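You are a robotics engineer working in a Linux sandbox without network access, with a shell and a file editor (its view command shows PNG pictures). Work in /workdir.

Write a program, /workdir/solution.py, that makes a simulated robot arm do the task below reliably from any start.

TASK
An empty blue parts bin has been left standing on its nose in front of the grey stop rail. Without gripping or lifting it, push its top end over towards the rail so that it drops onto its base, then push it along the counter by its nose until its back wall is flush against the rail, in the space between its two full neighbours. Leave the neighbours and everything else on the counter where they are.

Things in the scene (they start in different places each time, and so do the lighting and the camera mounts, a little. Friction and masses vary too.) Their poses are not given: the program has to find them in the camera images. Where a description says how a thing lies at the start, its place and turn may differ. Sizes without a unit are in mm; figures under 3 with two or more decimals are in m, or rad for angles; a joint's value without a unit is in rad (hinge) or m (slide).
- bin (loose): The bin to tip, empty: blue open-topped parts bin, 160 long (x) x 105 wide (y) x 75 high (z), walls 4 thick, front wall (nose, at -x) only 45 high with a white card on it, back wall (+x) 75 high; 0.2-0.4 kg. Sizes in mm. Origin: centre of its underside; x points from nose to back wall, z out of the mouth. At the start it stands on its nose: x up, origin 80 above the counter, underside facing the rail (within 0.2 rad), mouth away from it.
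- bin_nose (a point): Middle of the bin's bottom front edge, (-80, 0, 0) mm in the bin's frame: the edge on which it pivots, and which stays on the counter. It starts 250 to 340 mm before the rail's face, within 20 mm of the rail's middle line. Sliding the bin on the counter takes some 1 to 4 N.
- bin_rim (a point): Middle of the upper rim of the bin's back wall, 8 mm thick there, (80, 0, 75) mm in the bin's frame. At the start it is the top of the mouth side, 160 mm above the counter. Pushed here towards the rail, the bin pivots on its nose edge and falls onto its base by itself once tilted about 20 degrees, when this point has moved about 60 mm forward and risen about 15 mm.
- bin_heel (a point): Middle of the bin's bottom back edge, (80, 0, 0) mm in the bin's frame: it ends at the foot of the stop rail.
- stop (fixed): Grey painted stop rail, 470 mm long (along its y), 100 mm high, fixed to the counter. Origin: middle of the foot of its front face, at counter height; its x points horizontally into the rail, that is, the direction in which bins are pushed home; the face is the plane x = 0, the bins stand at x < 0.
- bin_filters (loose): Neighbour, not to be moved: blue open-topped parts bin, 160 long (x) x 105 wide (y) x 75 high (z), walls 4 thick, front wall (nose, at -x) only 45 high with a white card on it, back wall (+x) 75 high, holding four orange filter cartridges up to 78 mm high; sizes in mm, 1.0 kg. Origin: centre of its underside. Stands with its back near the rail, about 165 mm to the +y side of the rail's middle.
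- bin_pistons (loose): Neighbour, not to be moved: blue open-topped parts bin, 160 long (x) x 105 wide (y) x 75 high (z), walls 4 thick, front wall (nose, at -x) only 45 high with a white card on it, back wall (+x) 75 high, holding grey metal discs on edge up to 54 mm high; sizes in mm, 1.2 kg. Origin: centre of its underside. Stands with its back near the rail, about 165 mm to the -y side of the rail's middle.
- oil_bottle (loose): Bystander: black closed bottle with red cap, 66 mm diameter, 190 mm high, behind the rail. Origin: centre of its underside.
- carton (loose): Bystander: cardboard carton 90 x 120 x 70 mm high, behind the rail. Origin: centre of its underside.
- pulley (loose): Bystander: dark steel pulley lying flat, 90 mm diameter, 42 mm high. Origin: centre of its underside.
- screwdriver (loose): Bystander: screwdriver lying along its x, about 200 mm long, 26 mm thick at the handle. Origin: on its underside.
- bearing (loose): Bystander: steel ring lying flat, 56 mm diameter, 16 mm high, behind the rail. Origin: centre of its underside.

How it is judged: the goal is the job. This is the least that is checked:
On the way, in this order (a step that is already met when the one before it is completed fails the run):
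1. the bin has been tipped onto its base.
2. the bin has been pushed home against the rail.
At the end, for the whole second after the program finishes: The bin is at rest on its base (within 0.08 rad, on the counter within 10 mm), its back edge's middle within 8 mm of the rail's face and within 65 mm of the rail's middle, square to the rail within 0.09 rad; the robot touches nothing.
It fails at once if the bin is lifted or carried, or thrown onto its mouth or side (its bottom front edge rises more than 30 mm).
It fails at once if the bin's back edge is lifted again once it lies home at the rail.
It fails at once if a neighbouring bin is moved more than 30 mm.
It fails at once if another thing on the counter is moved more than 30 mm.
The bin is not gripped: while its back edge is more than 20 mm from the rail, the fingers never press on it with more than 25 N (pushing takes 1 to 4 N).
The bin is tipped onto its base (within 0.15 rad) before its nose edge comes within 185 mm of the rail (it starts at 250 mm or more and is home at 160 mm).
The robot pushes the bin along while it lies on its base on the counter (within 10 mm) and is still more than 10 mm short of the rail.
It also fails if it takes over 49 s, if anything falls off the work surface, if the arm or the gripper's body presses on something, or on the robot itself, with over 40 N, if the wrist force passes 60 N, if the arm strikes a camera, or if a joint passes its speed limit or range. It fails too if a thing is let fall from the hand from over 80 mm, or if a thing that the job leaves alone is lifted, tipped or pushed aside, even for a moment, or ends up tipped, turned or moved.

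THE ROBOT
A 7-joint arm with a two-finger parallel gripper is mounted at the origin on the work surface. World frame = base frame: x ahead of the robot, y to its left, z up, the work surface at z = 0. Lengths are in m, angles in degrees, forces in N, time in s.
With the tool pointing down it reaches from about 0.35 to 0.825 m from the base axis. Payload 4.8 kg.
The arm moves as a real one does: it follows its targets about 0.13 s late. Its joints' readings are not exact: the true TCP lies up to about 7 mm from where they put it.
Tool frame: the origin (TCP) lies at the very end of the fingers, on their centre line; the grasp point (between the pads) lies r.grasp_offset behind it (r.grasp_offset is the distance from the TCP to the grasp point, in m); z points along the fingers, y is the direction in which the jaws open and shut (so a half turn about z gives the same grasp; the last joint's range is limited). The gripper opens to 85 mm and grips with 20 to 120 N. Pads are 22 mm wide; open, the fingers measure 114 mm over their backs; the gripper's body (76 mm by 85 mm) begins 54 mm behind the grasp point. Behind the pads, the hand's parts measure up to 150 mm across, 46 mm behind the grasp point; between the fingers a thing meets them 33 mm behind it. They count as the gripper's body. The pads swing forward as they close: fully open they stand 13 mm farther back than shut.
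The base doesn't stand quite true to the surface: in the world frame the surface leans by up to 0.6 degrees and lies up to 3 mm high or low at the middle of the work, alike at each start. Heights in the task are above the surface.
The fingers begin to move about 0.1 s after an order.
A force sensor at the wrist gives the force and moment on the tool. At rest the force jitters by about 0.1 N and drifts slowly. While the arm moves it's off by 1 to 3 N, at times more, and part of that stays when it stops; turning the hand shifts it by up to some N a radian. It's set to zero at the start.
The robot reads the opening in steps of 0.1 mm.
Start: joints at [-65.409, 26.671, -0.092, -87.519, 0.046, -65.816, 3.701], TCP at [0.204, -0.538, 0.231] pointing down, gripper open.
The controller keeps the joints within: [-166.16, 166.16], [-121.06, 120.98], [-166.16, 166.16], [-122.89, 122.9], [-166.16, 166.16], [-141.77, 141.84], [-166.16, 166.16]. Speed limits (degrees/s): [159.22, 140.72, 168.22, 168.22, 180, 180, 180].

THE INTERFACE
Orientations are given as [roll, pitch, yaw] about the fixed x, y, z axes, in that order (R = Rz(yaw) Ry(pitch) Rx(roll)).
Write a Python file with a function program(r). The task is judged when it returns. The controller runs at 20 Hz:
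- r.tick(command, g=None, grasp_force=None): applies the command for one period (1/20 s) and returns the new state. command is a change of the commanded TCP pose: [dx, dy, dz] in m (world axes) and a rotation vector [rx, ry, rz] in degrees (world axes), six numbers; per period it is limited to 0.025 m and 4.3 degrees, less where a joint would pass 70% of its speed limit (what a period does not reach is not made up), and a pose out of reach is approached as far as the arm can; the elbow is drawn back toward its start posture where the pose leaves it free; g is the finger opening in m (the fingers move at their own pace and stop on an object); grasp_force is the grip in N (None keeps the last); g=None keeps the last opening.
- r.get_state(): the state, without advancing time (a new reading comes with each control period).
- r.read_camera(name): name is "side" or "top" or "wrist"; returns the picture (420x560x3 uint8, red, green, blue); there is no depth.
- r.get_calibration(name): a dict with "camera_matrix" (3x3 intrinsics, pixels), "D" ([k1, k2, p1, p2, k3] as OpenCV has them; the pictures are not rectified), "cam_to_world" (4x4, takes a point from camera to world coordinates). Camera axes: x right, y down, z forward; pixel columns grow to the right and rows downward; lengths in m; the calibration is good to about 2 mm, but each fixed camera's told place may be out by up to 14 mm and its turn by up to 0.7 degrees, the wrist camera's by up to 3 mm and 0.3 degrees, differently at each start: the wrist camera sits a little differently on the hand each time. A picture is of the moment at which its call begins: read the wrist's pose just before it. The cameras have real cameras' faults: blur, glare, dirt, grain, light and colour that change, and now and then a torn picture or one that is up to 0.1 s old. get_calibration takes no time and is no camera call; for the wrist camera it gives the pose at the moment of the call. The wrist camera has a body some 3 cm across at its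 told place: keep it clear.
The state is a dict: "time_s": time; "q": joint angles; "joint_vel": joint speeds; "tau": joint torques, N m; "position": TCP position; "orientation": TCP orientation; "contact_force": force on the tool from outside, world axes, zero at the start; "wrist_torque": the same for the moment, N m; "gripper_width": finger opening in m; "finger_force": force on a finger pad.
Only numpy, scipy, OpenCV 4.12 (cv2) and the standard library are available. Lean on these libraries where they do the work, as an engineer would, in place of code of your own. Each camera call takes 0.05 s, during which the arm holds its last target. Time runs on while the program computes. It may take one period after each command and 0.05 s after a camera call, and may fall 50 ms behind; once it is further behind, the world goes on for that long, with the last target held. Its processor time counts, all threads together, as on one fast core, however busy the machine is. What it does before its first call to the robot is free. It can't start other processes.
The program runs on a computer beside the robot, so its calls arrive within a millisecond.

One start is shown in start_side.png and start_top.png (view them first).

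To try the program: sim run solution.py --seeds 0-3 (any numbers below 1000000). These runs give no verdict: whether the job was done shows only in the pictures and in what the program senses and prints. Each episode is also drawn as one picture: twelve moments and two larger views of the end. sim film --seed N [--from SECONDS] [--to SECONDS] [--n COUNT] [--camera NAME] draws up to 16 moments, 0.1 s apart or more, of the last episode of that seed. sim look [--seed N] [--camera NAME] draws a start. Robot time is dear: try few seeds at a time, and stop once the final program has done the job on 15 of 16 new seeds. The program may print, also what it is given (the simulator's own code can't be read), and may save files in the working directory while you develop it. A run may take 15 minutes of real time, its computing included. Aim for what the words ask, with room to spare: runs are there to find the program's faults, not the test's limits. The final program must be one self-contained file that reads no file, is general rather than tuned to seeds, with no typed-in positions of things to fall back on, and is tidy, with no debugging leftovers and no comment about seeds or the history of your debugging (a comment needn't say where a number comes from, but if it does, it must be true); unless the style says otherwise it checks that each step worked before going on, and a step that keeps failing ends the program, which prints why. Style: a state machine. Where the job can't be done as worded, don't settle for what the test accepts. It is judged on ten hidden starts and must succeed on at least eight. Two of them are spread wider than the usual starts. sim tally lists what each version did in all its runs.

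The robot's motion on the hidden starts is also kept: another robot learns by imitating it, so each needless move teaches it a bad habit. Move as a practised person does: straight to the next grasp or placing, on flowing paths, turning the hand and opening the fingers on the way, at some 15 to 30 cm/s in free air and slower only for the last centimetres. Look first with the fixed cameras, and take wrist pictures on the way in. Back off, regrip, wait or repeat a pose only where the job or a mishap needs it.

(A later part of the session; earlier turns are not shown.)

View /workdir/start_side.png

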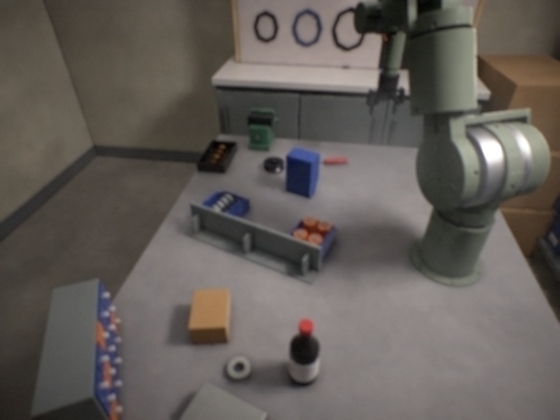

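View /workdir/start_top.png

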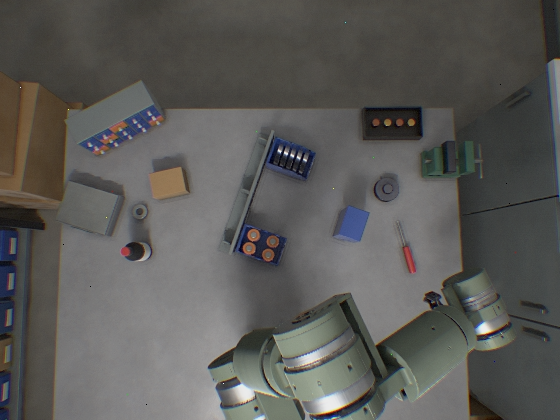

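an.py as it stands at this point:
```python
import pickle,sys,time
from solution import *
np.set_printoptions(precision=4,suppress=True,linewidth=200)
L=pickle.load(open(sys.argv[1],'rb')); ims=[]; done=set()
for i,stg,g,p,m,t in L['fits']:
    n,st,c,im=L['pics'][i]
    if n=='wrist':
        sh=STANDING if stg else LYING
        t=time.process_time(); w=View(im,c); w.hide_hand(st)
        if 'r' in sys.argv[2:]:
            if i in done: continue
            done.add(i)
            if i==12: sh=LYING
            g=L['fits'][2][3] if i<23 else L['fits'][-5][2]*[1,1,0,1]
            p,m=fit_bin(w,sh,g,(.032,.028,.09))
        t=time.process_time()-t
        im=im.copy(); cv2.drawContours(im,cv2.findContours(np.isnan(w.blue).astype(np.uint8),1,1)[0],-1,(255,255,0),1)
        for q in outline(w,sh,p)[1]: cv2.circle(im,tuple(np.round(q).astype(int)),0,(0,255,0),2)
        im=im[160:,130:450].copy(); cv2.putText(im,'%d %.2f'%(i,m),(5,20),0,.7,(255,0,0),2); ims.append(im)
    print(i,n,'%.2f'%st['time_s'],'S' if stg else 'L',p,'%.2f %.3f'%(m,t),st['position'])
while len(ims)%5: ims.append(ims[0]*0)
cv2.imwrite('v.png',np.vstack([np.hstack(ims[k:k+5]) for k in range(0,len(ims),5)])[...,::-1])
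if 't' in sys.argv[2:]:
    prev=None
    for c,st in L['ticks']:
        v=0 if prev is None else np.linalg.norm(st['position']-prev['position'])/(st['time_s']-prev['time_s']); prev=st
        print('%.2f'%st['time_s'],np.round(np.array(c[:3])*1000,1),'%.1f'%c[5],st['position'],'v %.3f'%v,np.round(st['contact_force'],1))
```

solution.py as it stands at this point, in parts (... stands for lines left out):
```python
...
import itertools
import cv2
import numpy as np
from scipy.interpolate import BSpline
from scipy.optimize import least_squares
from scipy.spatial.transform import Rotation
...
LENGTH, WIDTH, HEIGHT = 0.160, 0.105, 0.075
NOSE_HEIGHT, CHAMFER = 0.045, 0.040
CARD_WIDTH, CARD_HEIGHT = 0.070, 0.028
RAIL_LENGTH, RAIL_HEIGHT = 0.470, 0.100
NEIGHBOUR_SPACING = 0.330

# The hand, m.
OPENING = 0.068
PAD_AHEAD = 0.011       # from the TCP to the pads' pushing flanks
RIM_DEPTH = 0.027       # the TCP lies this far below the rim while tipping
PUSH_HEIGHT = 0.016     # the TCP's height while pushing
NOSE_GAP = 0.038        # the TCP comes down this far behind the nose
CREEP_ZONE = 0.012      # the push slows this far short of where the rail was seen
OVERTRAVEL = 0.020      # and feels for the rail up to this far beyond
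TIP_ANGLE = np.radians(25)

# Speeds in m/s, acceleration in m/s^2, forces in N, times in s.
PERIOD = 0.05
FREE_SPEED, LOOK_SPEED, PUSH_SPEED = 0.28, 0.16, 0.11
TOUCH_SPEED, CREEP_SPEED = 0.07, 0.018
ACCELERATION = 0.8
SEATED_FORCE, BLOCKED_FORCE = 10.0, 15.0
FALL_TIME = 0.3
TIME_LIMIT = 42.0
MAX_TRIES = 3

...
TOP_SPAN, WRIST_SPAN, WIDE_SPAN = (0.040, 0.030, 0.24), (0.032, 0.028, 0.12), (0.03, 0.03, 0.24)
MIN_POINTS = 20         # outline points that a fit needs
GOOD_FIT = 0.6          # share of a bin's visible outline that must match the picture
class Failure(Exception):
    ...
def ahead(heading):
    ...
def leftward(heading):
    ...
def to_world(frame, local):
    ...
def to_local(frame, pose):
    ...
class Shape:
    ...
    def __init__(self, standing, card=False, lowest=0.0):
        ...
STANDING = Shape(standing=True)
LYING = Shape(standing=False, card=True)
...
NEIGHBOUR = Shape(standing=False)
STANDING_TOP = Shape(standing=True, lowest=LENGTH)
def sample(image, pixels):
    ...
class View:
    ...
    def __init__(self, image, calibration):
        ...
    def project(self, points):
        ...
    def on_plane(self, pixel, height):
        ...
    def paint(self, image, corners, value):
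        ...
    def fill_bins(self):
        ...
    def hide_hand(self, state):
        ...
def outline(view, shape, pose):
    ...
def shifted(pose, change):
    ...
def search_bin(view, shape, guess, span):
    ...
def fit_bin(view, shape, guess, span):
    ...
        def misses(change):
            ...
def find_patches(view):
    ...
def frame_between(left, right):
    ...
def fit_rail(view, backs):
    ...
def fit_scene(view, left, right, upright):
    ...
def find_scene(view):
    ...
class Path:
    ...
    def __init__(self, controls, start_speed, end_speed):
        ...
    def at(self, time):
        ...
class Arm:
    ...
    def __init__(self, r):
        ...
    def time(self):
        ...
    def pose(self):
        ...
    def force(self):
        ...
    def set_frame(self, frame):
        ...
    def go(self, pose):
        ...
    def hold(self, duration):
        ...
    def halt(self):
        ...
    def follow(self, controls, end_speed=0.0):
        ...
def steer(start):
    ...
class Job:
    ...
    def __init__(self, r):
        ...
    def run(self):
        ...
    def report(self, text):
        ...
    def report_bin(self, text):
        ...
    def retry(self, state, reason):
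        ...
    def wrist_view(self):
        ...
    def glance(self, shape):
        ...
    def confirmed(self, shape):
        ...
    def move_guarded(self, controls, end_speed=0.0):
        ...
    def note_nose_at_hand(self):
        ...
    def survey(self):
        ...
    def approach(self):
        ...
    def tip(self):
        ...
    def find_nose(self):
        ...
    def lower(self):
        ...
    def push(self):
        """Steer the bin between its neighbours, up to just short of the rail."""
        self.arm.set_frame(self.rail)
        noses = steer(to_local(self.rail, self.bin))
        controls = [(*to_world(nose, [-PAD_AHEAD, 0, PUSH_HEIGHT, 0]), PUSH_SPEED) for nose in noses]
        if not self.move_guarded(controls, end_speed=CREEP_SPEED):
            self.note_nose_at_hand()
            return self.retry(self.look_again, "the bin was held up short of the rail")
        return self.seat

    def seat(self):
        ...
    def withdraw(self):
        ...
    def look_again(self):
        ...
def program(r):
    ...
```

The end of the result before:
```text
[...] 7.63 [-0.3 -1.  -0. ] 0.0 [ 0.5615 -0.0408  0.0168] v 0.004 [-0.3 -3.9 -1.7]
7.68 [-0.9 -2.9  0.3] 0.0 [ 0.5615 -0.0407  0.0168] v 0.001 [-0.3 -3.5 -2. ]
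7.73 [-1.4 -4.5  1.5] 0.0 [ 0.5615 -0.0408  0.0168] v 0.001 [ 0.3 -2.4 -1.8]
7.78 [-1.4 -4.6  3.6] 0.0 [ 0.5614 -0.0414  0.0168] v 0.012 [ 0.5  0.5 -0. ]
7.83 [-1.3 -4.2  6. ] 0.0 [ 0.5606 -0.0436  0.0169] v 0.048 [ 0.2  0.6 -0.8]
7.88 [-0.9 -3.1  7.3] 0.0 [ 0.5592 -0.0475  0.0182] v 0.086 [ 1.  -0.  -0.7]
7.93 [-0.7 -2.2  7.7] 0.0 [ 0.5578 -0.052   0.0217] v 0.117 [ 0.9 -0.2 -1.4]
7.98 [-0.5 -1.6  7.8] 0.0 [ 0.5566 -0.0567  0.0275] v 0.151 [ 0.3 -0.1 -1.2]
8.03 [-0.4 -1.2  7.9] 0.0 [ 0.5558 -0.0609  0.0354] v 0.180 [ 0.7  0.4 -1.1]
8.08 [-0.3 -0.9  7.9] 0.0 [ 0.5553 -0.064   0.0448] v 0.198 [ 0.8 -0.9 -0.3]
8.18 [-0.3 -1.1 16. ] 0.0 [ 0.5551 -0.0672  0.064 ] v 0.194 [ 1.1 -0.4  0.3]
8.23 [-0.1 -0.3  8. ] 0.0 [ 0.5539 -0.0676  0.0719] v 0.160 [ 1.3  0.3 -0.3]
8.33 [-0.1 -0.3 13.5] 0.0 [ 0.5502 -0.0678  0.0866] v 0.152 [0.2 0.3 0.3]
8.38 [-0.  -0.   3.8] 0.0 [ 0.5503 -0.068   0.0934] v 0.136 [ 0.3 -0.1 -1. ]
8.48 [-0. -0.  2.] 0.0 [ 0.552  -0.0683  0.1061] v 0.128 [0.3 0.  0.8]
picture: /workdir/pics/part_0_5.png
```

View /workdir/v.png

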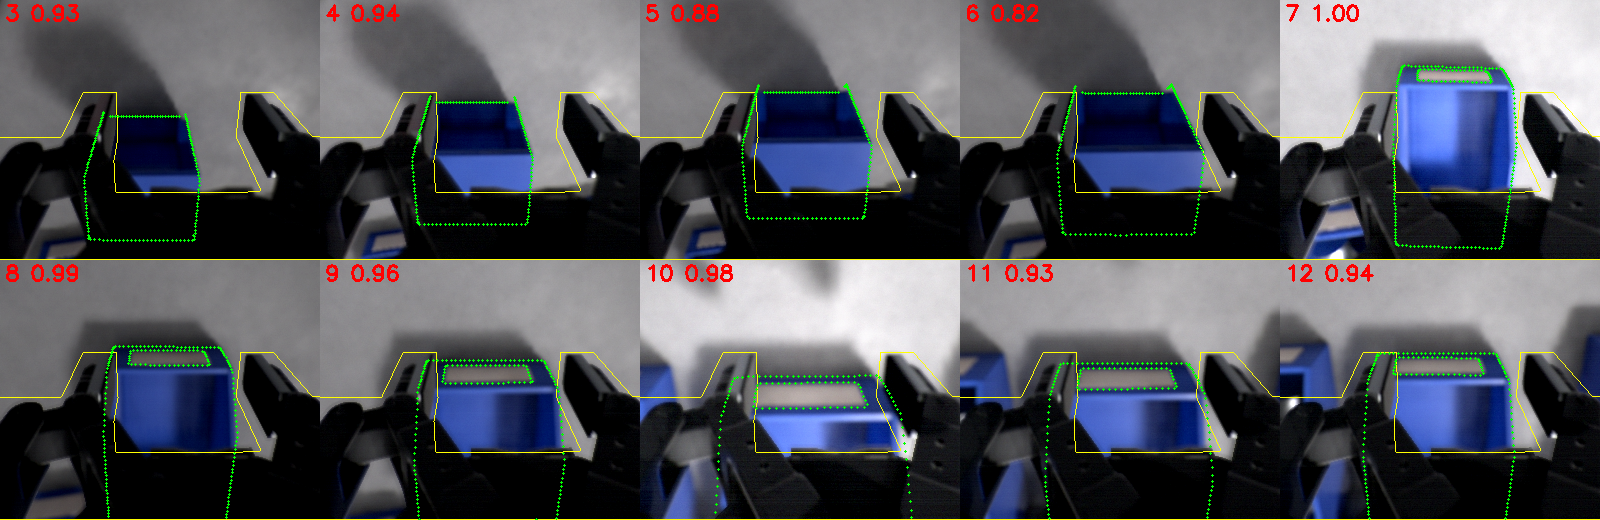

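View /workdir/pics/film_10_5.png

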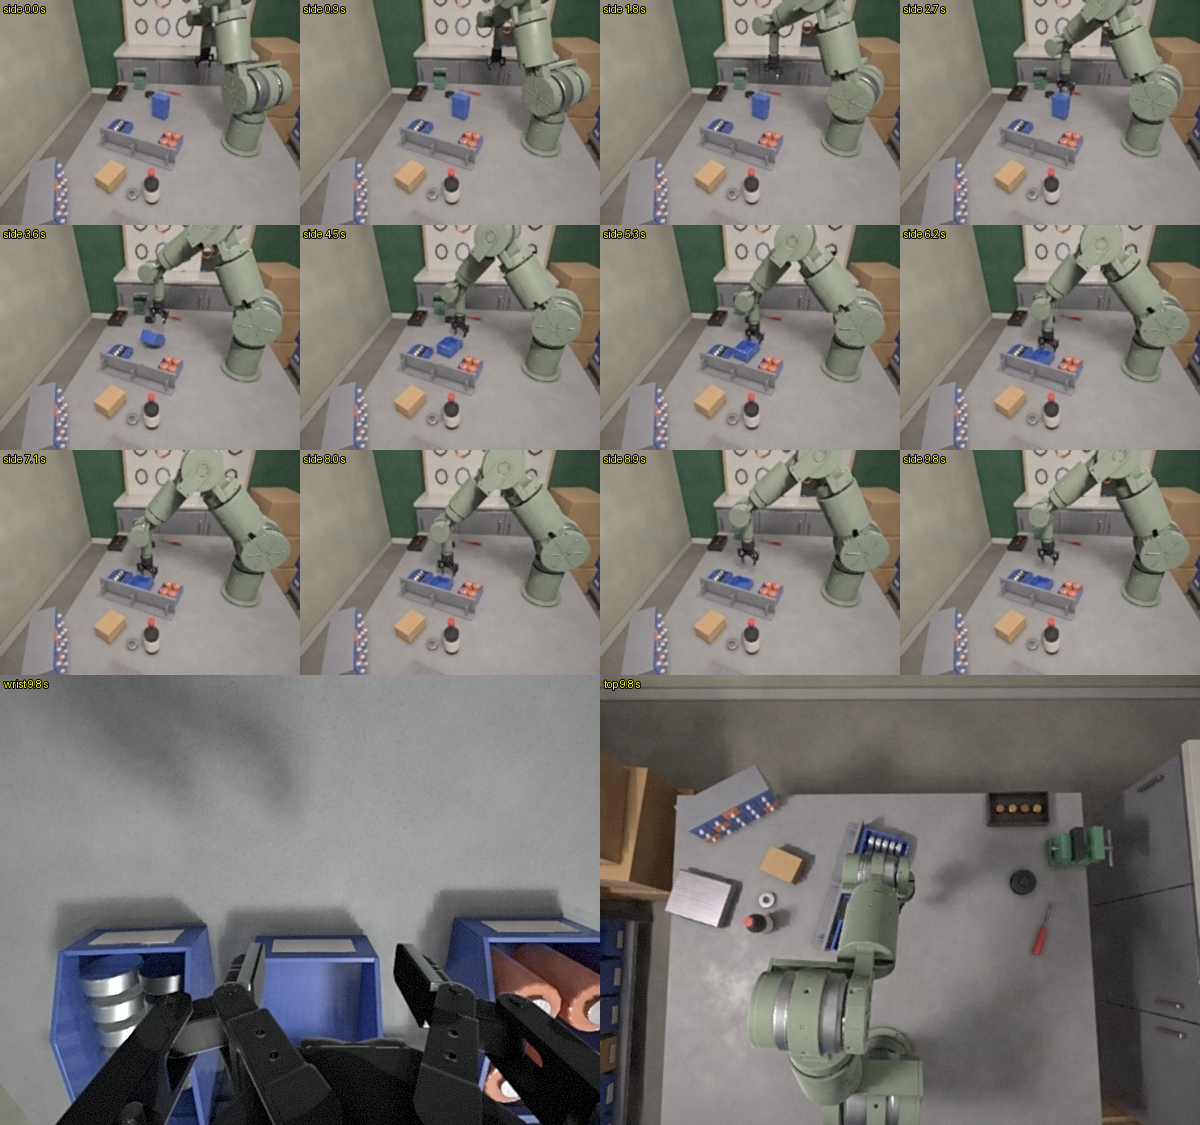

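```bash
cd /workdir; python3 - <<'E'
s=open('solution.py').read()
def rep(a,b):
    global s
    assert a in s,a
    s=s.replace(a,b)
rep("""        controls = [(*to_world(nose, [-PAD_AHEAD, 0, PUSH_HEIGHT, 0]), PUSH_SPEED) for nose in noses]
""","""        hands = [to_world(nose, [-PAD_AHEAD, 0, PUSH_HEIGHT, 0]) for nose in noses]
        speeds = np.full(len(hands), PUSH_SPEED)
        speeds[[0, -1]] = TOUCH_SPEED
        controls = np.c_[hands, speeds]
""")
rep("TOUCH_SPEED, CREEP_SPEED = 0.07, 0.018","TOUCH_SPEED, CREEP_SPEED = 0.06, 0.022")
rep("CREEP_ZONE = 0.012 ","CREEP_ZONE = 0.014 ")
rep("OVERTRAVEL = 0.020 ","OVERTRAVEL = 0.025 ")
open('solution.py','w').write(s)
E
cat solution.py shim.py > dev.py; sim run dev.py --seeds 115,118,123,127,100,119,107,139 2>&1 | grep -v drawn
```

```text
seed 115: ran (9.92 s, 0.12 s of it while the program computed)
  peaks (forces smoothed over 0.04 s; joint_speed as a share of its limit): {'wrist_N': 16.49, 'joint_speed': 0.29}
  printed:
     0.27 s  standing: nose 338 mm from the rail, -9 mm from the middle, -0.047 rad off square
     4.27 s  tipped: nose 331 mm from the rail, -11 mm from the middle, -0.013 rad off square
     7.67 s  rail felt with 20 N: nose 153 mm from the rail, -1 mm from the middle, +0.000 rad off square
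     8.62 s  seen: nose 158 mm from the rail, -1 mm from the middle, +0.005 rad off square
     8.62 s  the bin is home
    d/r_16021.pkl
seed 118: ran (9.55 s, 0.1 s of it while the program computed)
  peaks (forces smoothed over 0.04 s; joint_speed as a share of its limit): {'wrist_N': 13.69, 'joint_speed': 0.28}
  printed:
     0.25 s  standing: nose 293 mm from the rail, -21 mm from the middle, +0.164 rad off square
     4.65 s  tipped: nose 283 mm from the rail, -21 mm from the middle, +0.188 rad off square
     7.30 s  rail felt with 13 N: nose 159 mm from the rail, -0 mm from the middle, +0.000 rad off square
     8.25 s  seen: nose 161 mm from the rail, -0 mm from the middle, +0.003 rad off square
     8.25 s  the bin is home
    d/r_16020.pkl
seed 123: ran (9.27 s, 0.07 s of it while the program computed)
  peaks (forces smoothed over 0.04 s; joint_speed as a share of its limit): {'wrist_N': 21.45, 'joint_speed': 0.4}
  printed:
     0.23 s  standing: nose 324 mm from the rail, +18 mm from the middle, -0.102 rad off square
     4.03 s  tipped: nose 316 mm from the rail, +16 mm from the middle, -0.081 rad off square
     7.03 s  rail felt with 13 N: nose 157 mm from the rail, -0 mm from the middle, +0.000 rad off square
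     7.97 s  seen: nose 158 mm from the rail, +0 mm from the middle, +0.000 rad off square
     7.97 s  the bin is home
    d/r_16024.pkl
seed 127: ran (9.47 s, 0.07 s of it while the program computed)
  peaks (forces smoothed over 0.04 s; joint_speed as a share of its limit): {'wrist_N': 21.42, 'joint_speed': 0.24}
  printed:
     0.22 s  standing: nose 314 mm from the rail, +13 mm from the middle, +0.122 rad off square
     4.37 s  tipped: nose 304 mm from the rail, +13 mm from the middle, +0.159 rad off square
     7.22 s  rail felt with 22 N: nose 159 mm from the rail, +9 mm from the middle, -0.004 rad off square
     8.17 s  seen: nose 160 mm from the rail, +10 mm from the middle, +0.002 rad off square
     8.17 s  the bin is home
    d/r_16025.pkl
seed 100: ran (9.09 s, 0.09 s of it while the program computed)
  peaks (forces smoothed over 0.04 s; joint_speed as a share of its limit): {'wrist_N': 15.87, 'joint_speed': 0.29}
  printed:
     0.24 s  standing: nose 252 mm from the rail, +6 mm from the middle, +0.167 rad off square
     4.64 s  tipped: nose 241 mm from the rail, +8 mm from the middle, +0.160 rad off square
     6.84 s  rail felt with 14 N: nose 159 mm from the rail, +20 mm from the middle, -0.002 rad off square
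     7.79 s  seen: nose 158 mm from the rail, +17 mm from the middle, -0.004 rad off square
     7.79 s  the bin is home
    d/r_18825.pkl
seed 119: ran (8.79 s, 0.09 s of it while the program computed)
  peaks (forces smoothed over 0.04 s; joint_speed as a share of its limit): {'wrist_N': 15.83, 'joint_speed': 0.42}
  printed:
     0.24 s  standing: nose 271 mm from the rail, -20 mm from the middle, -0.198 rad off square
     4.19 s  tipped: nose 258 mm from the rail, -23 mm from the middle, -0.212 rad off square
     6.54 s  rail felt with 21 N: nose 160 mm from the rail, -43 mm from the middle, +0.000 rad off square
     7.49 s  seen: nose 158 mm from the rail, -47 mm from the middle, -0.002 rad off square
     7.49 s  the bin is home
    d/r_18828.pkl
seed 107: ran (9.72 s, 0.07 s of it while the program computed)
  peaks (forces smoothed over 0.04 s; joint_speed as a share of its limit): {'wrist_N': 24.69, 'joint_speed': 0.24}
  printed:
     0.23 s  standing: nose 292 mm from the rail, -16 mm from the middle, +0.197 rad off square
     4.53 s  tipped: nose 283 mm from the rail, -16 mm from the middle, +0.208 rad off square
     7.47 s  rail felt with 20 N: nose 152 mm from the rail, -0 mm from the middle, +0.001 rad off square
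     8.43 s  seen: nose 155 mm from the rail, +1 mm from the middle, +0.010 rad off square
     8.43 s  the bin is home
    d/r_18831.pkl
seed 139: ran (8.82 s, 0.07 s of it while the program computed)
  peaks (forces smoothed over 0.04 s; joint_speed as a share of its limit): {'wrist_N': 19.94, 'joint_speed': 0.37}
  printed:
     0.22 s  standing: nose 254 mm from the rail, -15 mm from the middle, -0.115 rad off square
     4.42 s  tipped: nose 241 mm from the rail, -17 mm from the middle, -0.109 rad off square
     6.57 s  rail felt with 11 N: nose 159 mm from the rail, -19 mm from the middle, -0.000 rad off square
     7.52 s  seen: nose 159 mm from the rail, -24 mm from the middle, -0.001 rad off square
     7.52 s  the bin is home
    d/r_18834.pkl
8 run
```

View /workdir/pics/film_11_119.png

```bash
cd /workdir; ls pics | tail -20; for f in 16021 16020 16024 16025 18825 18828 18831 18834; do python3 an.py d/r_$f.pkl | grep wrist | awk '{printf "%s %s | ", $4, $(NF-6)}' >/dev/null;  python3 - <<E
import pickle,numpy as np
L=pickle.load(open('d/r_$f.pkl','rb'))
print($f,' '.join('%s%.2f'%('LS'[f[1]],f[4]) for f in L['fits'][3:]), 'Fmax pre', max(np.linalg.norm(s['contact_force']) for c,s in L['ticks'][:-25]).round(1), 'zmin',min(s['position'][2] for c,s in L['ticks']).round(4), 'holds',sum(not np.any(c) for c,s in L['ticks']))
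E
done; python3 an.py d/r_18828.pkl t | tail -85 | head -70
```

```text
The path /workdir/pics/film_11_119.png does not exist. Please provide a valid path.
```

```text
film_10_5.png
film_18_100.png
film_18_107.png
film_18_115.png
film_18_118.png
film_18_119.png
film_18_123.png
film_18_127.png
film_18_139.png
film_5_2.png
film_5_3.png
film_5_4.png
film_6_2.png
look_1.png
look_2.png
look_3.png
look_4.png
look_5.png
look_6.png
part_0_5.png
16021 S0.74 S0.95 S0.82 S0.80 L0.98 L0.97 L1.00 L1.00 L1.00 L0.99 Fmax pre 2.0 zmin 0.0121 holds 0
16020 S0.94 S0.95 S0.89 S0.83 L0.97 L0.99 L0.94 L1.00 L0.99 L0.96 Fmax pre 1.8 zmin 0.0138 holds 0
16024 S0.93 S0.85 S0.89 S0.79 L1.00 L0.99 L1.00 L1.00 L1.00 L1.00 Fmax pre 2.8 zmin 0.0134 holds 0
16025 S0.98 S0.93 S0.87 S0.85 L1.00 L1.00 L1.00 L1.00 L1.00 L1.00 Fmax pre 2.3 zmin 0.013 holds 0
18825 S0.93 S0.94 S0.90 S0.78 L0.94 L0.99 L0.97 L0.98 L0.94 L0.96 Fmax pre 2.0 zmin 0.0131 holds 0
18828 S0.95 S0.95 S0.89 S0.82 L1.00 L1.00 L1.00 L1.00 L1.00 L1.00 Fmax pre 2.8 zmin 0.0139 holds 0
18831 S0.96 S0.88 S0.86 S0.83 S0.80 L1.00 L1.00 L1.00 L1.00 L0.98 L0.95 Fmax pre 6.7 zmin 0.0131 holds 2
18834 S0.93 S0.93 S0.89 S0.82 L0.99 L1.00 L1.00 L1.00 L1.00 L1.00 Fmax pre 1.7 zmin 0.0131 holds 0
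2.99 [2.7 4.6 1.5] -0.0 [ 0.474  -0.2312  0.135 ] v 0.103 [-0.3 -0.8 -0.5]
3.04 [2.7 4.6 1.3] -0.0 [ 0.4757 -0.2267  0.1369] v 0.103 [-0.4 -0.6 -0.5]
3.09 [2.7 4.6 1.1] -0.0 [ 0.4789 -0.2226  0.1395] v 0.116 [-0.8 -0.7 -0.1]
3.14 [2.8 4.7 1. ] -0.0 [ 0.4828 -0.2186  0.1423] v 0.125 [-0.6 -1.1 -0.1]
3.19 [2.8 4.7 0.8] -0.0 [ 0.4868 -0.2146  0.145 ] v 0.125 [-0.2 -0.7  0.2]
3.24 [2.8 4.7 0.6] -0.0 [ 0.4905 -0.2103  0.1471] v 0.120 [-0.  -0.5  0.6]
3.29 [2.8 4.7 0.5] -0.0 [ 0.4937 -0.2059  0.1485] v 0.114 [ 0.1 -0.6  0.3]
3.34 [2.8 4.7 0.4] -0.0 [ 0.4966 -0.2012  0.1493] v 0.111 [-0.4 -0.7 -0.2]
3.39 [2.1 3.6 0.3] -0.0 [ 0.4994 -0.1965  0.1501] v 0.110 [-0.1 -0.5  0.1]
3.44 [1.  1.6 0.1] -0.0 [ 0.5021 -0.1919  0.1508] v 0.107 [0.1 0.  0.3]
3.49 [0.4 0.6 0. ] -0.0 [ 0.5046 -0.188   0.1515] v 0.094 [0.4 0.2 0.2]
3.54 [-0.5 -0.8 -0.5] -0.0 [ 0.5065 -0.1852  0.152 ] v 0.068 [0.7 0.1 0.2]
3.59 [-1.3 -2.2 -1.6] -0.0 [ 0.5075 -0.1838  0.1523] v 0.036 [0.3 0.2 0.2]
3.64 [-2.  -3.3 -3.2] -0.0 [ 0.5076 -0.1837  0.1523] v 0.002 [-0.3 -1.   0.3]
3.69 [-2.3 -3.9 -5.3] -0.0 [ 0.5074 -0.1839  0.1518] v 0.010 [0.1 0.3 0.6]
3.74 [-2.  -3.4 -6.9] -0.0 [ 0.5078 -0.1857  0.1507] v 0.044 [-0.8  0.6  0.3]
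3.79 [-1.5 -2.6 -7.4] -0.0 [ 0.5094 -0.1896  0.1479] v 0.099 [0.6 0.1 0.8]
3.89 [  1.1   1.4 -15.5] 0.2 [ 0.5051 -0.1967  0.1356] v 0.149 [ 0.3 -0.8 -0.1]
3.94 [ 0.4  0.5 -7.9] 0.1 [ 0.5019 -0.1989  0.1276] v 0.177 [-0.4 -1.  -0.5]
4.04 [  0.7   1.1 -15.9] -0.1 [ 0.4989 -0.1999  0.1099] v 0.180 [ 0.5 -0.4  0.7]
4.09 [ 0.2  0.2 -8. ] -0.0 [ 0.4986 -0.2     0.1017] v 0.165 [-0.1 -0.2  0.4]
4.19 [  0.1   0.4 -16. ] -0.2 [ 0.4984 -0.2     0.0846] v 0.171 [-0.6 -0.5 -0.4]
4.24 [ 0.1  0.2 -7.6] -0.1 [ 0.4983 -0.1998  0.0768] v 0.157 [-0.2 -0.2  0.4]
4.29 [ 0.1  0.3 -7.8] -0.1 [ 0.499  -0.2     0.0686] v 0.164 [-0.8 -0.6  1.2]
4.34 [ 0.3  0.5 -7.5] -0.0 [ 0.4989 -0.2001  0.0601] v 0.170 [-0.9 -1.7  0.4]
4.39 [ 0.6  1.1 -6.9] -0.0 [ 0.4984 -0.2001  0.0516] v 0.170 [-0.6 -1.1  0.2]
4.44 [ 1.1  1.9 -6. ] -0.0 [ 0.4979 -0.2     0.0434] v 0.164 [-0.7 -0.8  0.1]
4.49 [ 1.7  2.8 -4.6] -0.0 [ 0.4977 -0.1996  0.0357] v 0.155 [-0.3 -0.8 -0.3]
4.54 [ 2.   3.4 -2.8] -0.0 [ 0.4982 -0.1979  0.0287] v 0.144 [-0.5 -1.   0.3]
4.59 [ 2.   3.4 -1.4] -0.0 [ 0.4992 -0.1949  0.0229] v 0.132 [-0.6 -0.8  0.1]
4.64 [ 1.8  3.1 -0.6] -0.0 [ 0.5005 -0.191   0.0185] v 0.121 [ 0.4 -0.4 -0.3]
4.69 [ 1.6  2.7 -0.2] -0.0 [ 0.5018 -0.1865  0.0156] v 0.110 [ 0.2 -0.3 -0.6]
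4.74 [ 1.6  2.6 -0. ] 0.1 [ 0.5032 -0.1821  0.0141] v 0.098 [ 0.2 -0.1 -0.4]
4.79 [ 1.9  2.7 -0. ] 0.2 [ 0.5047 -0.1781  0.0139] v 0.085 [ 0.2 -0.5  0.6]
4.84 [ 2.2  3.  -0. ] 0.4 [ 0.5059 -0.1746  0.0139] v 0.074 [-0.6 -0.6  0.1]
4.89 [ 2.6  3.4 -0. ] 0.6 [ 0.5079 -0.1715  0.0141] v 0.074 [-0.9 -2.5 -0.7]
4.94 [ 3.   3.9 -0. ] 0.7 [ 0.5114 -0.1687  0.0148] v 0.090 [-1.3 -1.7 -1.5]
4.99 [ 3.2  4.2 -0. ] 0.7 [ 0.5159 -0.1656  0.0157] v 0.111 [-1.4 -1.8 -0.7]
5.04 [3.2 4.3 0. ] 0.7 [ 0.5211 -0.162   0.0167] v 0.128 [-0.3 -1.5 -0.8]
5.09 [3.1 4.3 0. ] 0.7 [ 0.5253 -0.1581  0.0178] v 0.117 [-1.5 -0.8 -0.9]
5.14 [ 3.1  4.4 -0. ] 0.7 [ 0.529  -0.1544  0.0187] v 0.106 [-1.8 -0.7 -1. ]
5.19 [3.  4.4 0. ] 0.7 [ 0.5324 -0.1503  0.0191] v 0.105 [-1.3 -1.4 -0.4]
5.24 [3.  4.4 0. ] 0.7 [ 0.5354 -0.146   0.019 ] v 0.106 [-0.6 -2.4  1.3]
5.29 [2.9 4.5 0. ] 0.8 [ 0.538  -0.1416  0.0186] v 0.103 [-0.2 -1.7  1.3]
5.34 [ 2.8  4.5 -0. ] 0.8 [ 0.5405 -0.1372  0.018 ] v 0.102 [-0.4 -1.2  1. ]
5.39 [2.8 4.6 0. ] 0.8 [ 0.5429 -0.1327  0.0173] v 0.102 [-0.4 -2.1  0.7]
5.44 [2.7 4.6 0. ] 0.8 [ 0.5454 -0.1282  0.0168] v 0.103 [-0.8 -2.   1.1]
5.49 [ 2.6  4.6 -0. ] 0.7 [ 0.5479 -0.1237  0.0163] v 0.104 [-0.3 -1.7  1.5]
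5.54 [2.4 4.3 0. ] 0.7 [ 0.5504 -0.1192  0.0161] v 0.104 [-0.3 -1.1  1.5]
5.59 [2.1 3.8 0. ] 0.6 [ 0.5531 -0.1147  0.0161] v 0.104 [-0.7 -1.1  1.8]
5.64 [1.6 3.  0. ] 0.5 [ 0.5556 -0.1103  0.0162] v 0.102 [-0.7 -0.7  0.5]
5.69 [0.4 1.  0. ] 0.0 [ 0.558  -0.1062  0.0163] v 0.094 [ 0.3 -0.4 -0.4]
5.74 [0.4 1.  0. ] 0.0 [ 0.5599 -0.1028  0.0164] v 0.078 [-0.3  0.  -0.2]
5.79 [0.4 1.  0. ] 0.0 [ 0.5611 -0.1005  0.0165] v 0.052 [-0.  -0.6 -0.8]
5.84 [0.4 1.  0. ] 0.0 [ 0.5617 -0.0991  0.0165] v 0.032 [-0.1 -1.  -0.8]
5.89 [0.4 1.  0. ] 0.0 [ 0.562  -0.0979  0.0166] v 0.024 [-0.  -1.2 -0.5]
5.94 [0.4 1.  0. ] 0.0 [ 0.5623 -0.0969  0.0166] v 0.021 [-0.2 -1.  -0.4]
5.99 [0.4 1.  0. ] 0.0 [ 0.5627 -0.0959  0.0166] v 0.022 [-0.4 -1.1 -0.8]
6.04 [0.4 1.  0. ] 0.0 [ 0.5631 -0.0948  0.0166] v 0.024 [-0.3 -1.  -0.8]
6.09 [0.4 1.  0. ] 0.0 [ 0.5636 -0.0936  0.0166] v 0.026 [-0.1 -1.1 -1. ]
6.14 [0.4 1.  0. ] 0.0 [ 0.5641 -0.0923  0.0166] v 0.026 [-0.2 -0.9 -0.2]
6.19 [0.4 1.  0. ] 0.0 [ 0.5645 -0.0915  0.0166] v 0.018 [-0.3 -1.2  0.3]
6.24 [0.4 1.  0. ] 0.0 [ 0.5647 -0.091   0.0167] v 0.012 [-0.3 -0.9 -0.5]
6.29 [0.4 1.  0. ] 0.0 [ 0.5649 -0.0905  0.0167] v 0.010 [-0.6 -0.8 -0.8]
6.34 [0.4 1.  0. ] 0.0 [ 0.5652 -0.0899  0.0167] v 0.013 [-0.3 -1.  -0.5]
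6.39 [0.4 1.  0. ] 0.0 [ 0.5654 -0.0892  0.0167] v 0.015 [-0.  -1.2 -0.6]
6.44 [0.4 1.  0. ] 0.0 [ 0.5658 -0.0882  0.0167] v 0.021 [-0.1 -1.5  0. ]
6.49 [0.4 1.  0. ] 0.0 [ 0.5661 -0.0869  0.0167] v 0.027 [-0.3 -1.3  1.1]
6.54 [0.4 1.  0. ] 0.0 [ 0.5663 -0.0866  0.0168] v 0.006 [ -2.6 -21.8  -2.7]
6.59 [-0.8 -4.3  0.8] 0.1 [ 0.5662 -0.0867  0.0169] v 0.002 [ -2.5 -15.2  -3.4]
```

View /workdir/pics/film_18_119.png

```bash
cd /workdir; python3 an.py d/r_18831.pkl t | sed -n '1,15p;40,62p' | cut -c1-140
```

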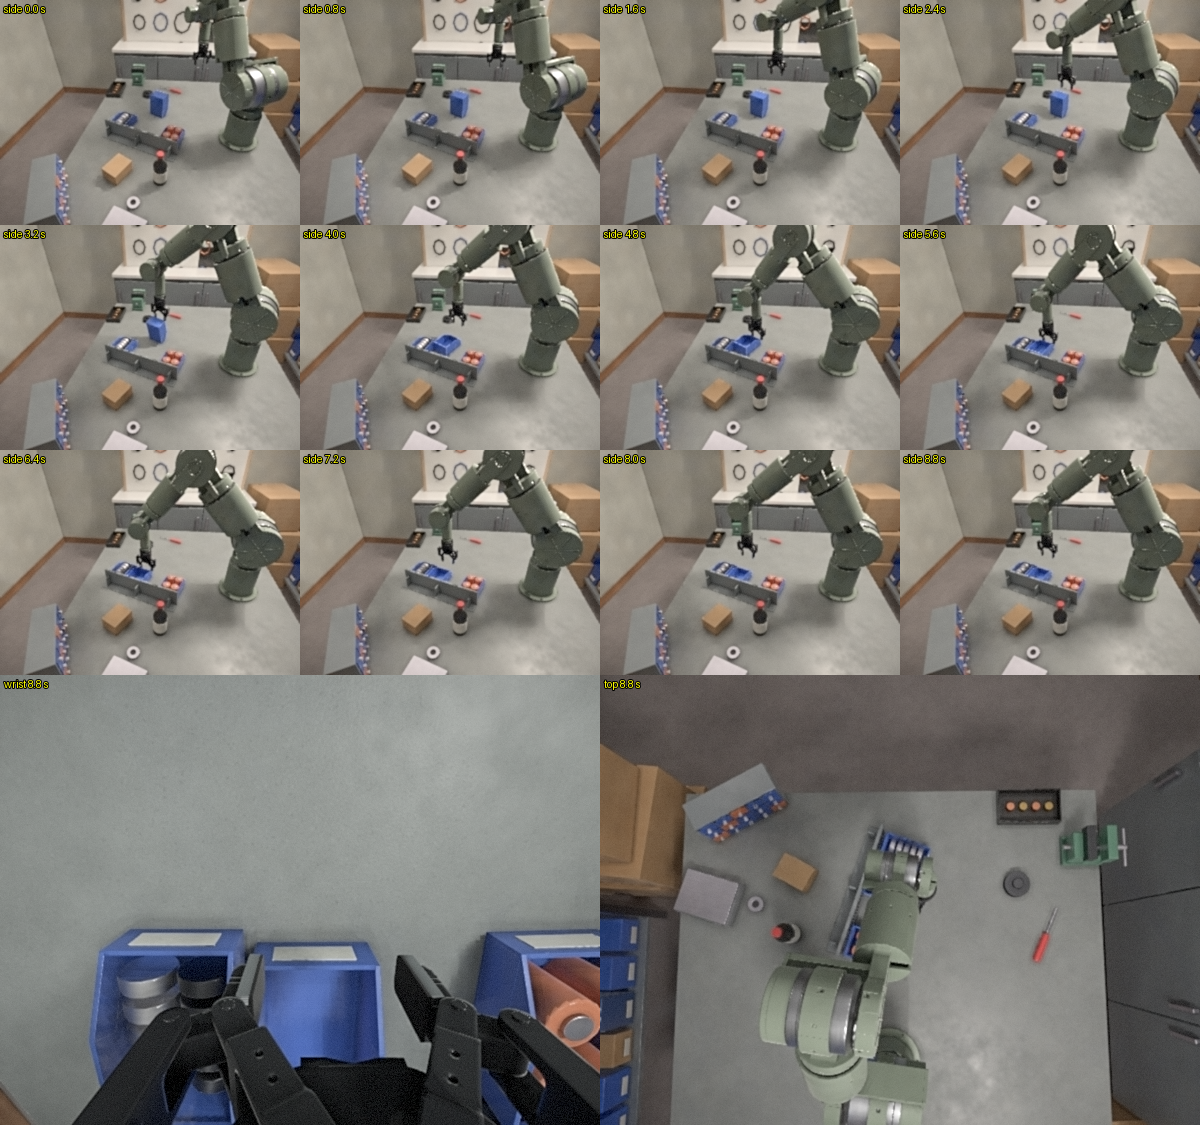

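```text
2 top 0.10 L [ 0.3756 -0.0648  0.      1.4102] 1.00 0.040 [ 0.204  -0.5371  0.2306]
2 top 0.10 L [ 0.7134 -0.1176  0.      1.4546] 0.93 0.024 [ 0.204  -0.5371  0.2306]
2 top 0.10 L [ 0.5406 -0.2104  0.      1.6175] 1.00 0.012 [ 0.204  -0.5371  0.2306]
3 wrist 1.77 S [ 0.5491 -0.1959  0.      1.7447] 0.96 0.010 [ 0.4936 -0.3875  0.2325]
4 wrist 1.93 S [ 0.5413 -0.1971  0.      1.7615] 0.88 0.008 [ 0.5169 -0.3704  0.2291]
5 wrist 2.08 S [ 0.5517 -0.1978  0.      1.6212] 0.86 0.005 [ 0.5484 -0.3454  0.2218]
6 wrist 2.23 S [ 0.5536 -0.1964  0.      1.5877] 0.83 0.005 [ 0.5698 -0.3273  0.2033]
7 wrist 2.38 S [ 0.5545 -0.1965  0.      1.5784] 0.80 0.005 [ 0.5708 -0.3191  0.18  ]
8 wrist 4.17 L [ 0.5526 -0.1871  0.      1.6284] 1.00 0.005 [ 0.5544 -0.2185  0.1411]
9 wrist 4.33 L [ 0.5527 -0.1871  0.      1.6242] 1.00 0.005 [ 0.5542 -0.2286  0.1173]
10 wrist 4.47 L [ 0.5526 -0.1875  0.      1.6282] 1.00 0.005 [ 0.5555 -0.2292  0.0914]
11 wrist 8.03 L [ 0.5548 -0.0582  0.      1.4265] 1.00 0.004 [ 0.5477 -0.0886  0.0439]
12 wrist 8.18 L [ 0.5551 -0.0582  0.      1.4307] 0.98 0.004 [ 0.5495 -0.0915  0.0698]
13 wrist 8.32 L [ 0.5569 -0.0578  0.      1.4323] 0.95 0.004 [ 0.5514 -0.0933  0.0935]
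0.28 [2.6 1.2 0. ] -0.2 [ 0.204  -0.5371  0.2306] v 0.000 [0.1 0.  0.2]
1.52 [10.3  6.1 -0.2] -0.5 [ 0.4428 -0.4179  0.2342] v 0.250 [ 0.1  0.4 -0.4]
1.57 [10.   6.1 -0.3] -0.4 [ 0.4536 -0.4118  0.2341] v 0.247 [ 0.5  1.1 -0.6]
1.62 [ 9.6  6.2 -0.5] -0.4 [ 0.4641 -0.4058  0.2339] v 0.243 [ 1.   0.5 -1. ]
1.68 [ 9.1  6.2 -0.7] -0.3 [ 0.4743 -0.3997  0.2336] v 0.237 [ 0.3  0.3 -0. ]
1.73 [ 8.6  6.3 -1. ] -0.2 [ 0.4841 -0.3936  0.2332] v 0.232 [0.5 0.3 0.1]
1.77 [ 7.9  6.4 -1.5] -0.1 [ 0.4936 -0.3875  0.2325] v 0.226 [ 0.5  0.5 -0.2]
1.88 [19.1 14.  -3.8] 2.4 [ 0.5101 -0.3757  0.2303] v 0.204 [1.2 0.2 0.5]
1.93 [15.8 13.4 -5.4] 2.0 [ 0.5169 -0.3704  0.2291] v 0.172 [-1.  -0.9  0.7]
2.02 [ 10.8  13.4 -11.7] 1.8 [ 0.5385 -0.355   0.2256] v 0.268 [ 0.5 -0.4  1.5]
2.08 [ 2.4  4.3 -7.3] 0.5 [ 0.5484 -0.3454  0.2218] v 0.286 [-0.1 -0.4  1.6]
2.17 [  3.1   4.6 -15.6] 0.4 [ 0.5652 -0.3308  0.2098] v 0.253 [0.9 0.9 0.5]
2.23 [ 0.7  1.2 -7.9] 0.1 [ 0.5698 -0.3273  0.2033] v 0.174 [-0.1  1.2  1.7]
2.33 [0. 0. 0.] 0.0 [ 0.5723 -0.3214  0.1867] v 0.178 [ 0.9  1.6 -0.3]
2.38 [0. 0. 0.] 0.0 [ 0.5708 -0.3191  0.18  ] v 0.145 [-0.2  1.  -0.9]
2.48 [-1.8 -0.1 -1.7] -1.2 [ 0.5694 -0.3181  0.1749] v 0.054 [ 0.1  0.6 -0.7]
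2.52 [-2.3 -0.1 -2.4] -1.5 [ 0.5695 -0.3194  0.175 ] v 0.025 [ 0.4  0.1 -0.1]
2.58 [-2.1  0.3 -4.9] -1.3 [ 0.569  -0.3214  0.1747] v 0.043 [0.6 0.2 0.2]
2.62 [-1.7  0.9 -6.9] -1.0 [ 0.5672 -0.3237  0.1734] v 0.063 [ 0.1 -0.4  0.7]
2.67 [-1.3  1.6 -7.7] -0.7 [ 0.565  -0.3249  0.1709] v 0.072 [ 0.  -0.7  0.9]
2.73 [-0.9  2.4 -7.3] -0.5 [ 0.5632 -0.3243  0.1672] v 0.083 [-0.3  0.3  1.5]
2.77 [-0.7  3.4 -6. ] -0.3 [ 0.5618 -0.3226  0.1622] v 0.108 [0.1 0.5 0.8]
2.83 [-0.5  4.  -3.6] -0.2 [ 0.5604 -0.3202  0.1564] v 0.129 [ 0.4 -0.1 -0. ]
2.88 [-0.5  5.4 -2. ] -0.1 [ 0.5591 -0.3171  0.1501] v 0.143 [ 0.6 -0.7  0.2]
```

View /workdir/v.png

```bash
cd /workdir; cat > t6.py <<'E'
import pickle,glob,sys
from solution import *
np.set_printoptions(precision=1,suppress=True,linewidth=220)
for f in sorted(glob.glob('d/r_*')):
    if '5694' in f: continue
    L=pickle.load(open(f,'rb')); top=L['fits'][2][3]; ly=[x[3] for x in L['fits'][3:] if not x[1]][1]
    print(f,'lying-top heading %.3f'%(ly[3]-top[3]), *[ '%.0f:%s'%(1000*np.hypot(*to_local(top,np.r_[L['pics'][x[0]][1]['position'],0])[:2]),to_local(top,x[3])[[0,1,3]]*1000) for x in L['fits'][3:] if x[1]])
E
python3 t6.py
```

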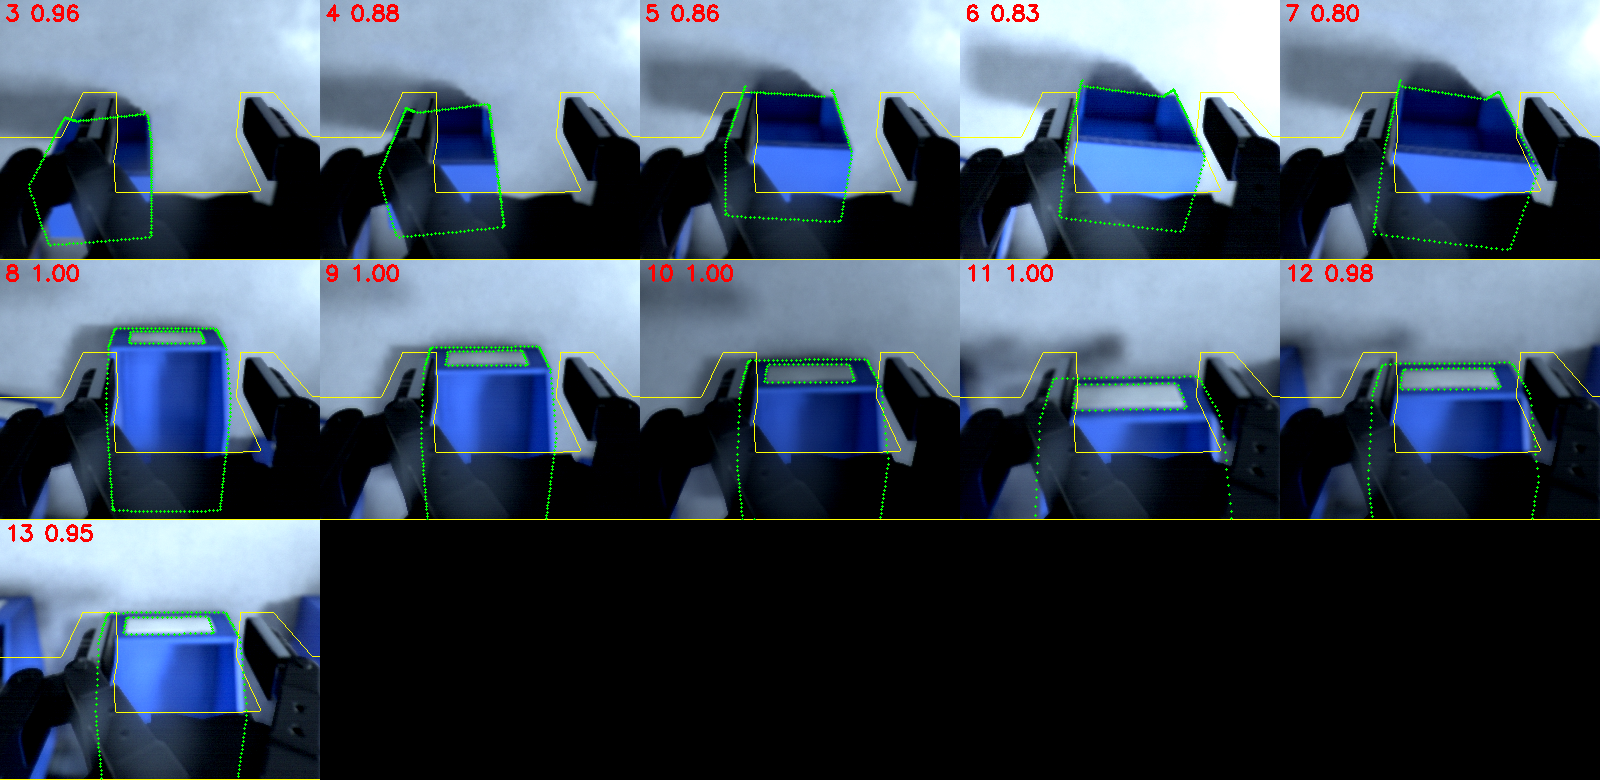

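```text
d/r_10258.pkl lying-top heading 0.030 188:[13.4 -0.2 18.9] 162:[14.2  0.5 25.9] 134:[14.5  1.3 30. ] 117:[15.4  1.  31.2]
d/r_10259.pkl lying-top heading -0.038 187:[ -0.6   3.3 -13.6] 160:[0.6 5.5 3.2] 140:[  0.7   3.5 -22.9] 128:[  1.2   3.6 -22.2]
d/r_10260.pkl lying-top heading -0.006 186:[ -2.2 -19.4  -9.2] 161:[ -1.3 -18.7  -1.6] 140:[ -1.  -18.9  -4.8] 131:[ -1.  -19.9 -17.2]
d/r_10262.pkl lying-top heading -0.007 188:[ -1.7 -10.   -4.5] 162:[-0.7 -9.3  3.7] 141:[ 0.4 -9.2  1.2] 130:[ 0.6 -9.9 -3.5]
d/r_16020.pkl lying-top heading 0.020 188:[ 2.5 -9.7 15.5] 165:[ 2.6 -9.5 15.7] 142:[ 3.1 -9.2 17.1] 128:[ 3.3 -9.8  0.5]
d/r_16021.pkl lying-top heading 0.034 188:[  6.8 -24.1 -43. ] 167:[ -1.5 -14.8  67.3] 143:[ -3.2 -17.9  32.7] 129:[ -2.  -19.1  21.6]
d/r_16024.pkl lying-top heading 0.022 185:[-15.1   2.9  44.7] 160:[-14.2   1.7  30.8] 147:[-13.7   0.5   4.1] 143:[-13.2  -1.  -13.5]
d/r_16025.pkl lying-top heading 0.030 183:[-6.4  6.  77.5] 162:[-7.3  1.9 29.9] 146:[-6.8  1.3 26.2] 138:[-6.  -0.5 -8.1]
d/r_18825.pkl lying-top heading -0.007 187:[25.7 -8.3 -9.6] 162:[26.7 -7.1  0.8] 128:[27.2 -7.1 -8.5] 106:[ 28.3  -7.3 -16.3]
d/r_18828.pkl lying-top heading -0.015 189:[ -5.7 -14.2 -13.6] 163:[ -5.2 -12.9   4.9] 144:[ -4.5 -13.   -4.1] 133:[ -4.4 -14.  -19.2]
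d/r_18831.pkl lying-top heading 0.007 183:[ 14.1  -9.2 127.2] 162:[ 13.2  -1.2 144. ] 135:[ 12.  -11.6   3.7] 120:[ 13.4 -13.6 -29.8] 113:[ 13.2 -14.5 -39.1]
d/r_18834.pkl lying-top heading 0.000 187:[ 9.   7.5 -1.3] 162:[10.3  8.3  5.3] 136:[10.   8.5  4.8] 120:[ 11.2   7.7 -10.9]
```

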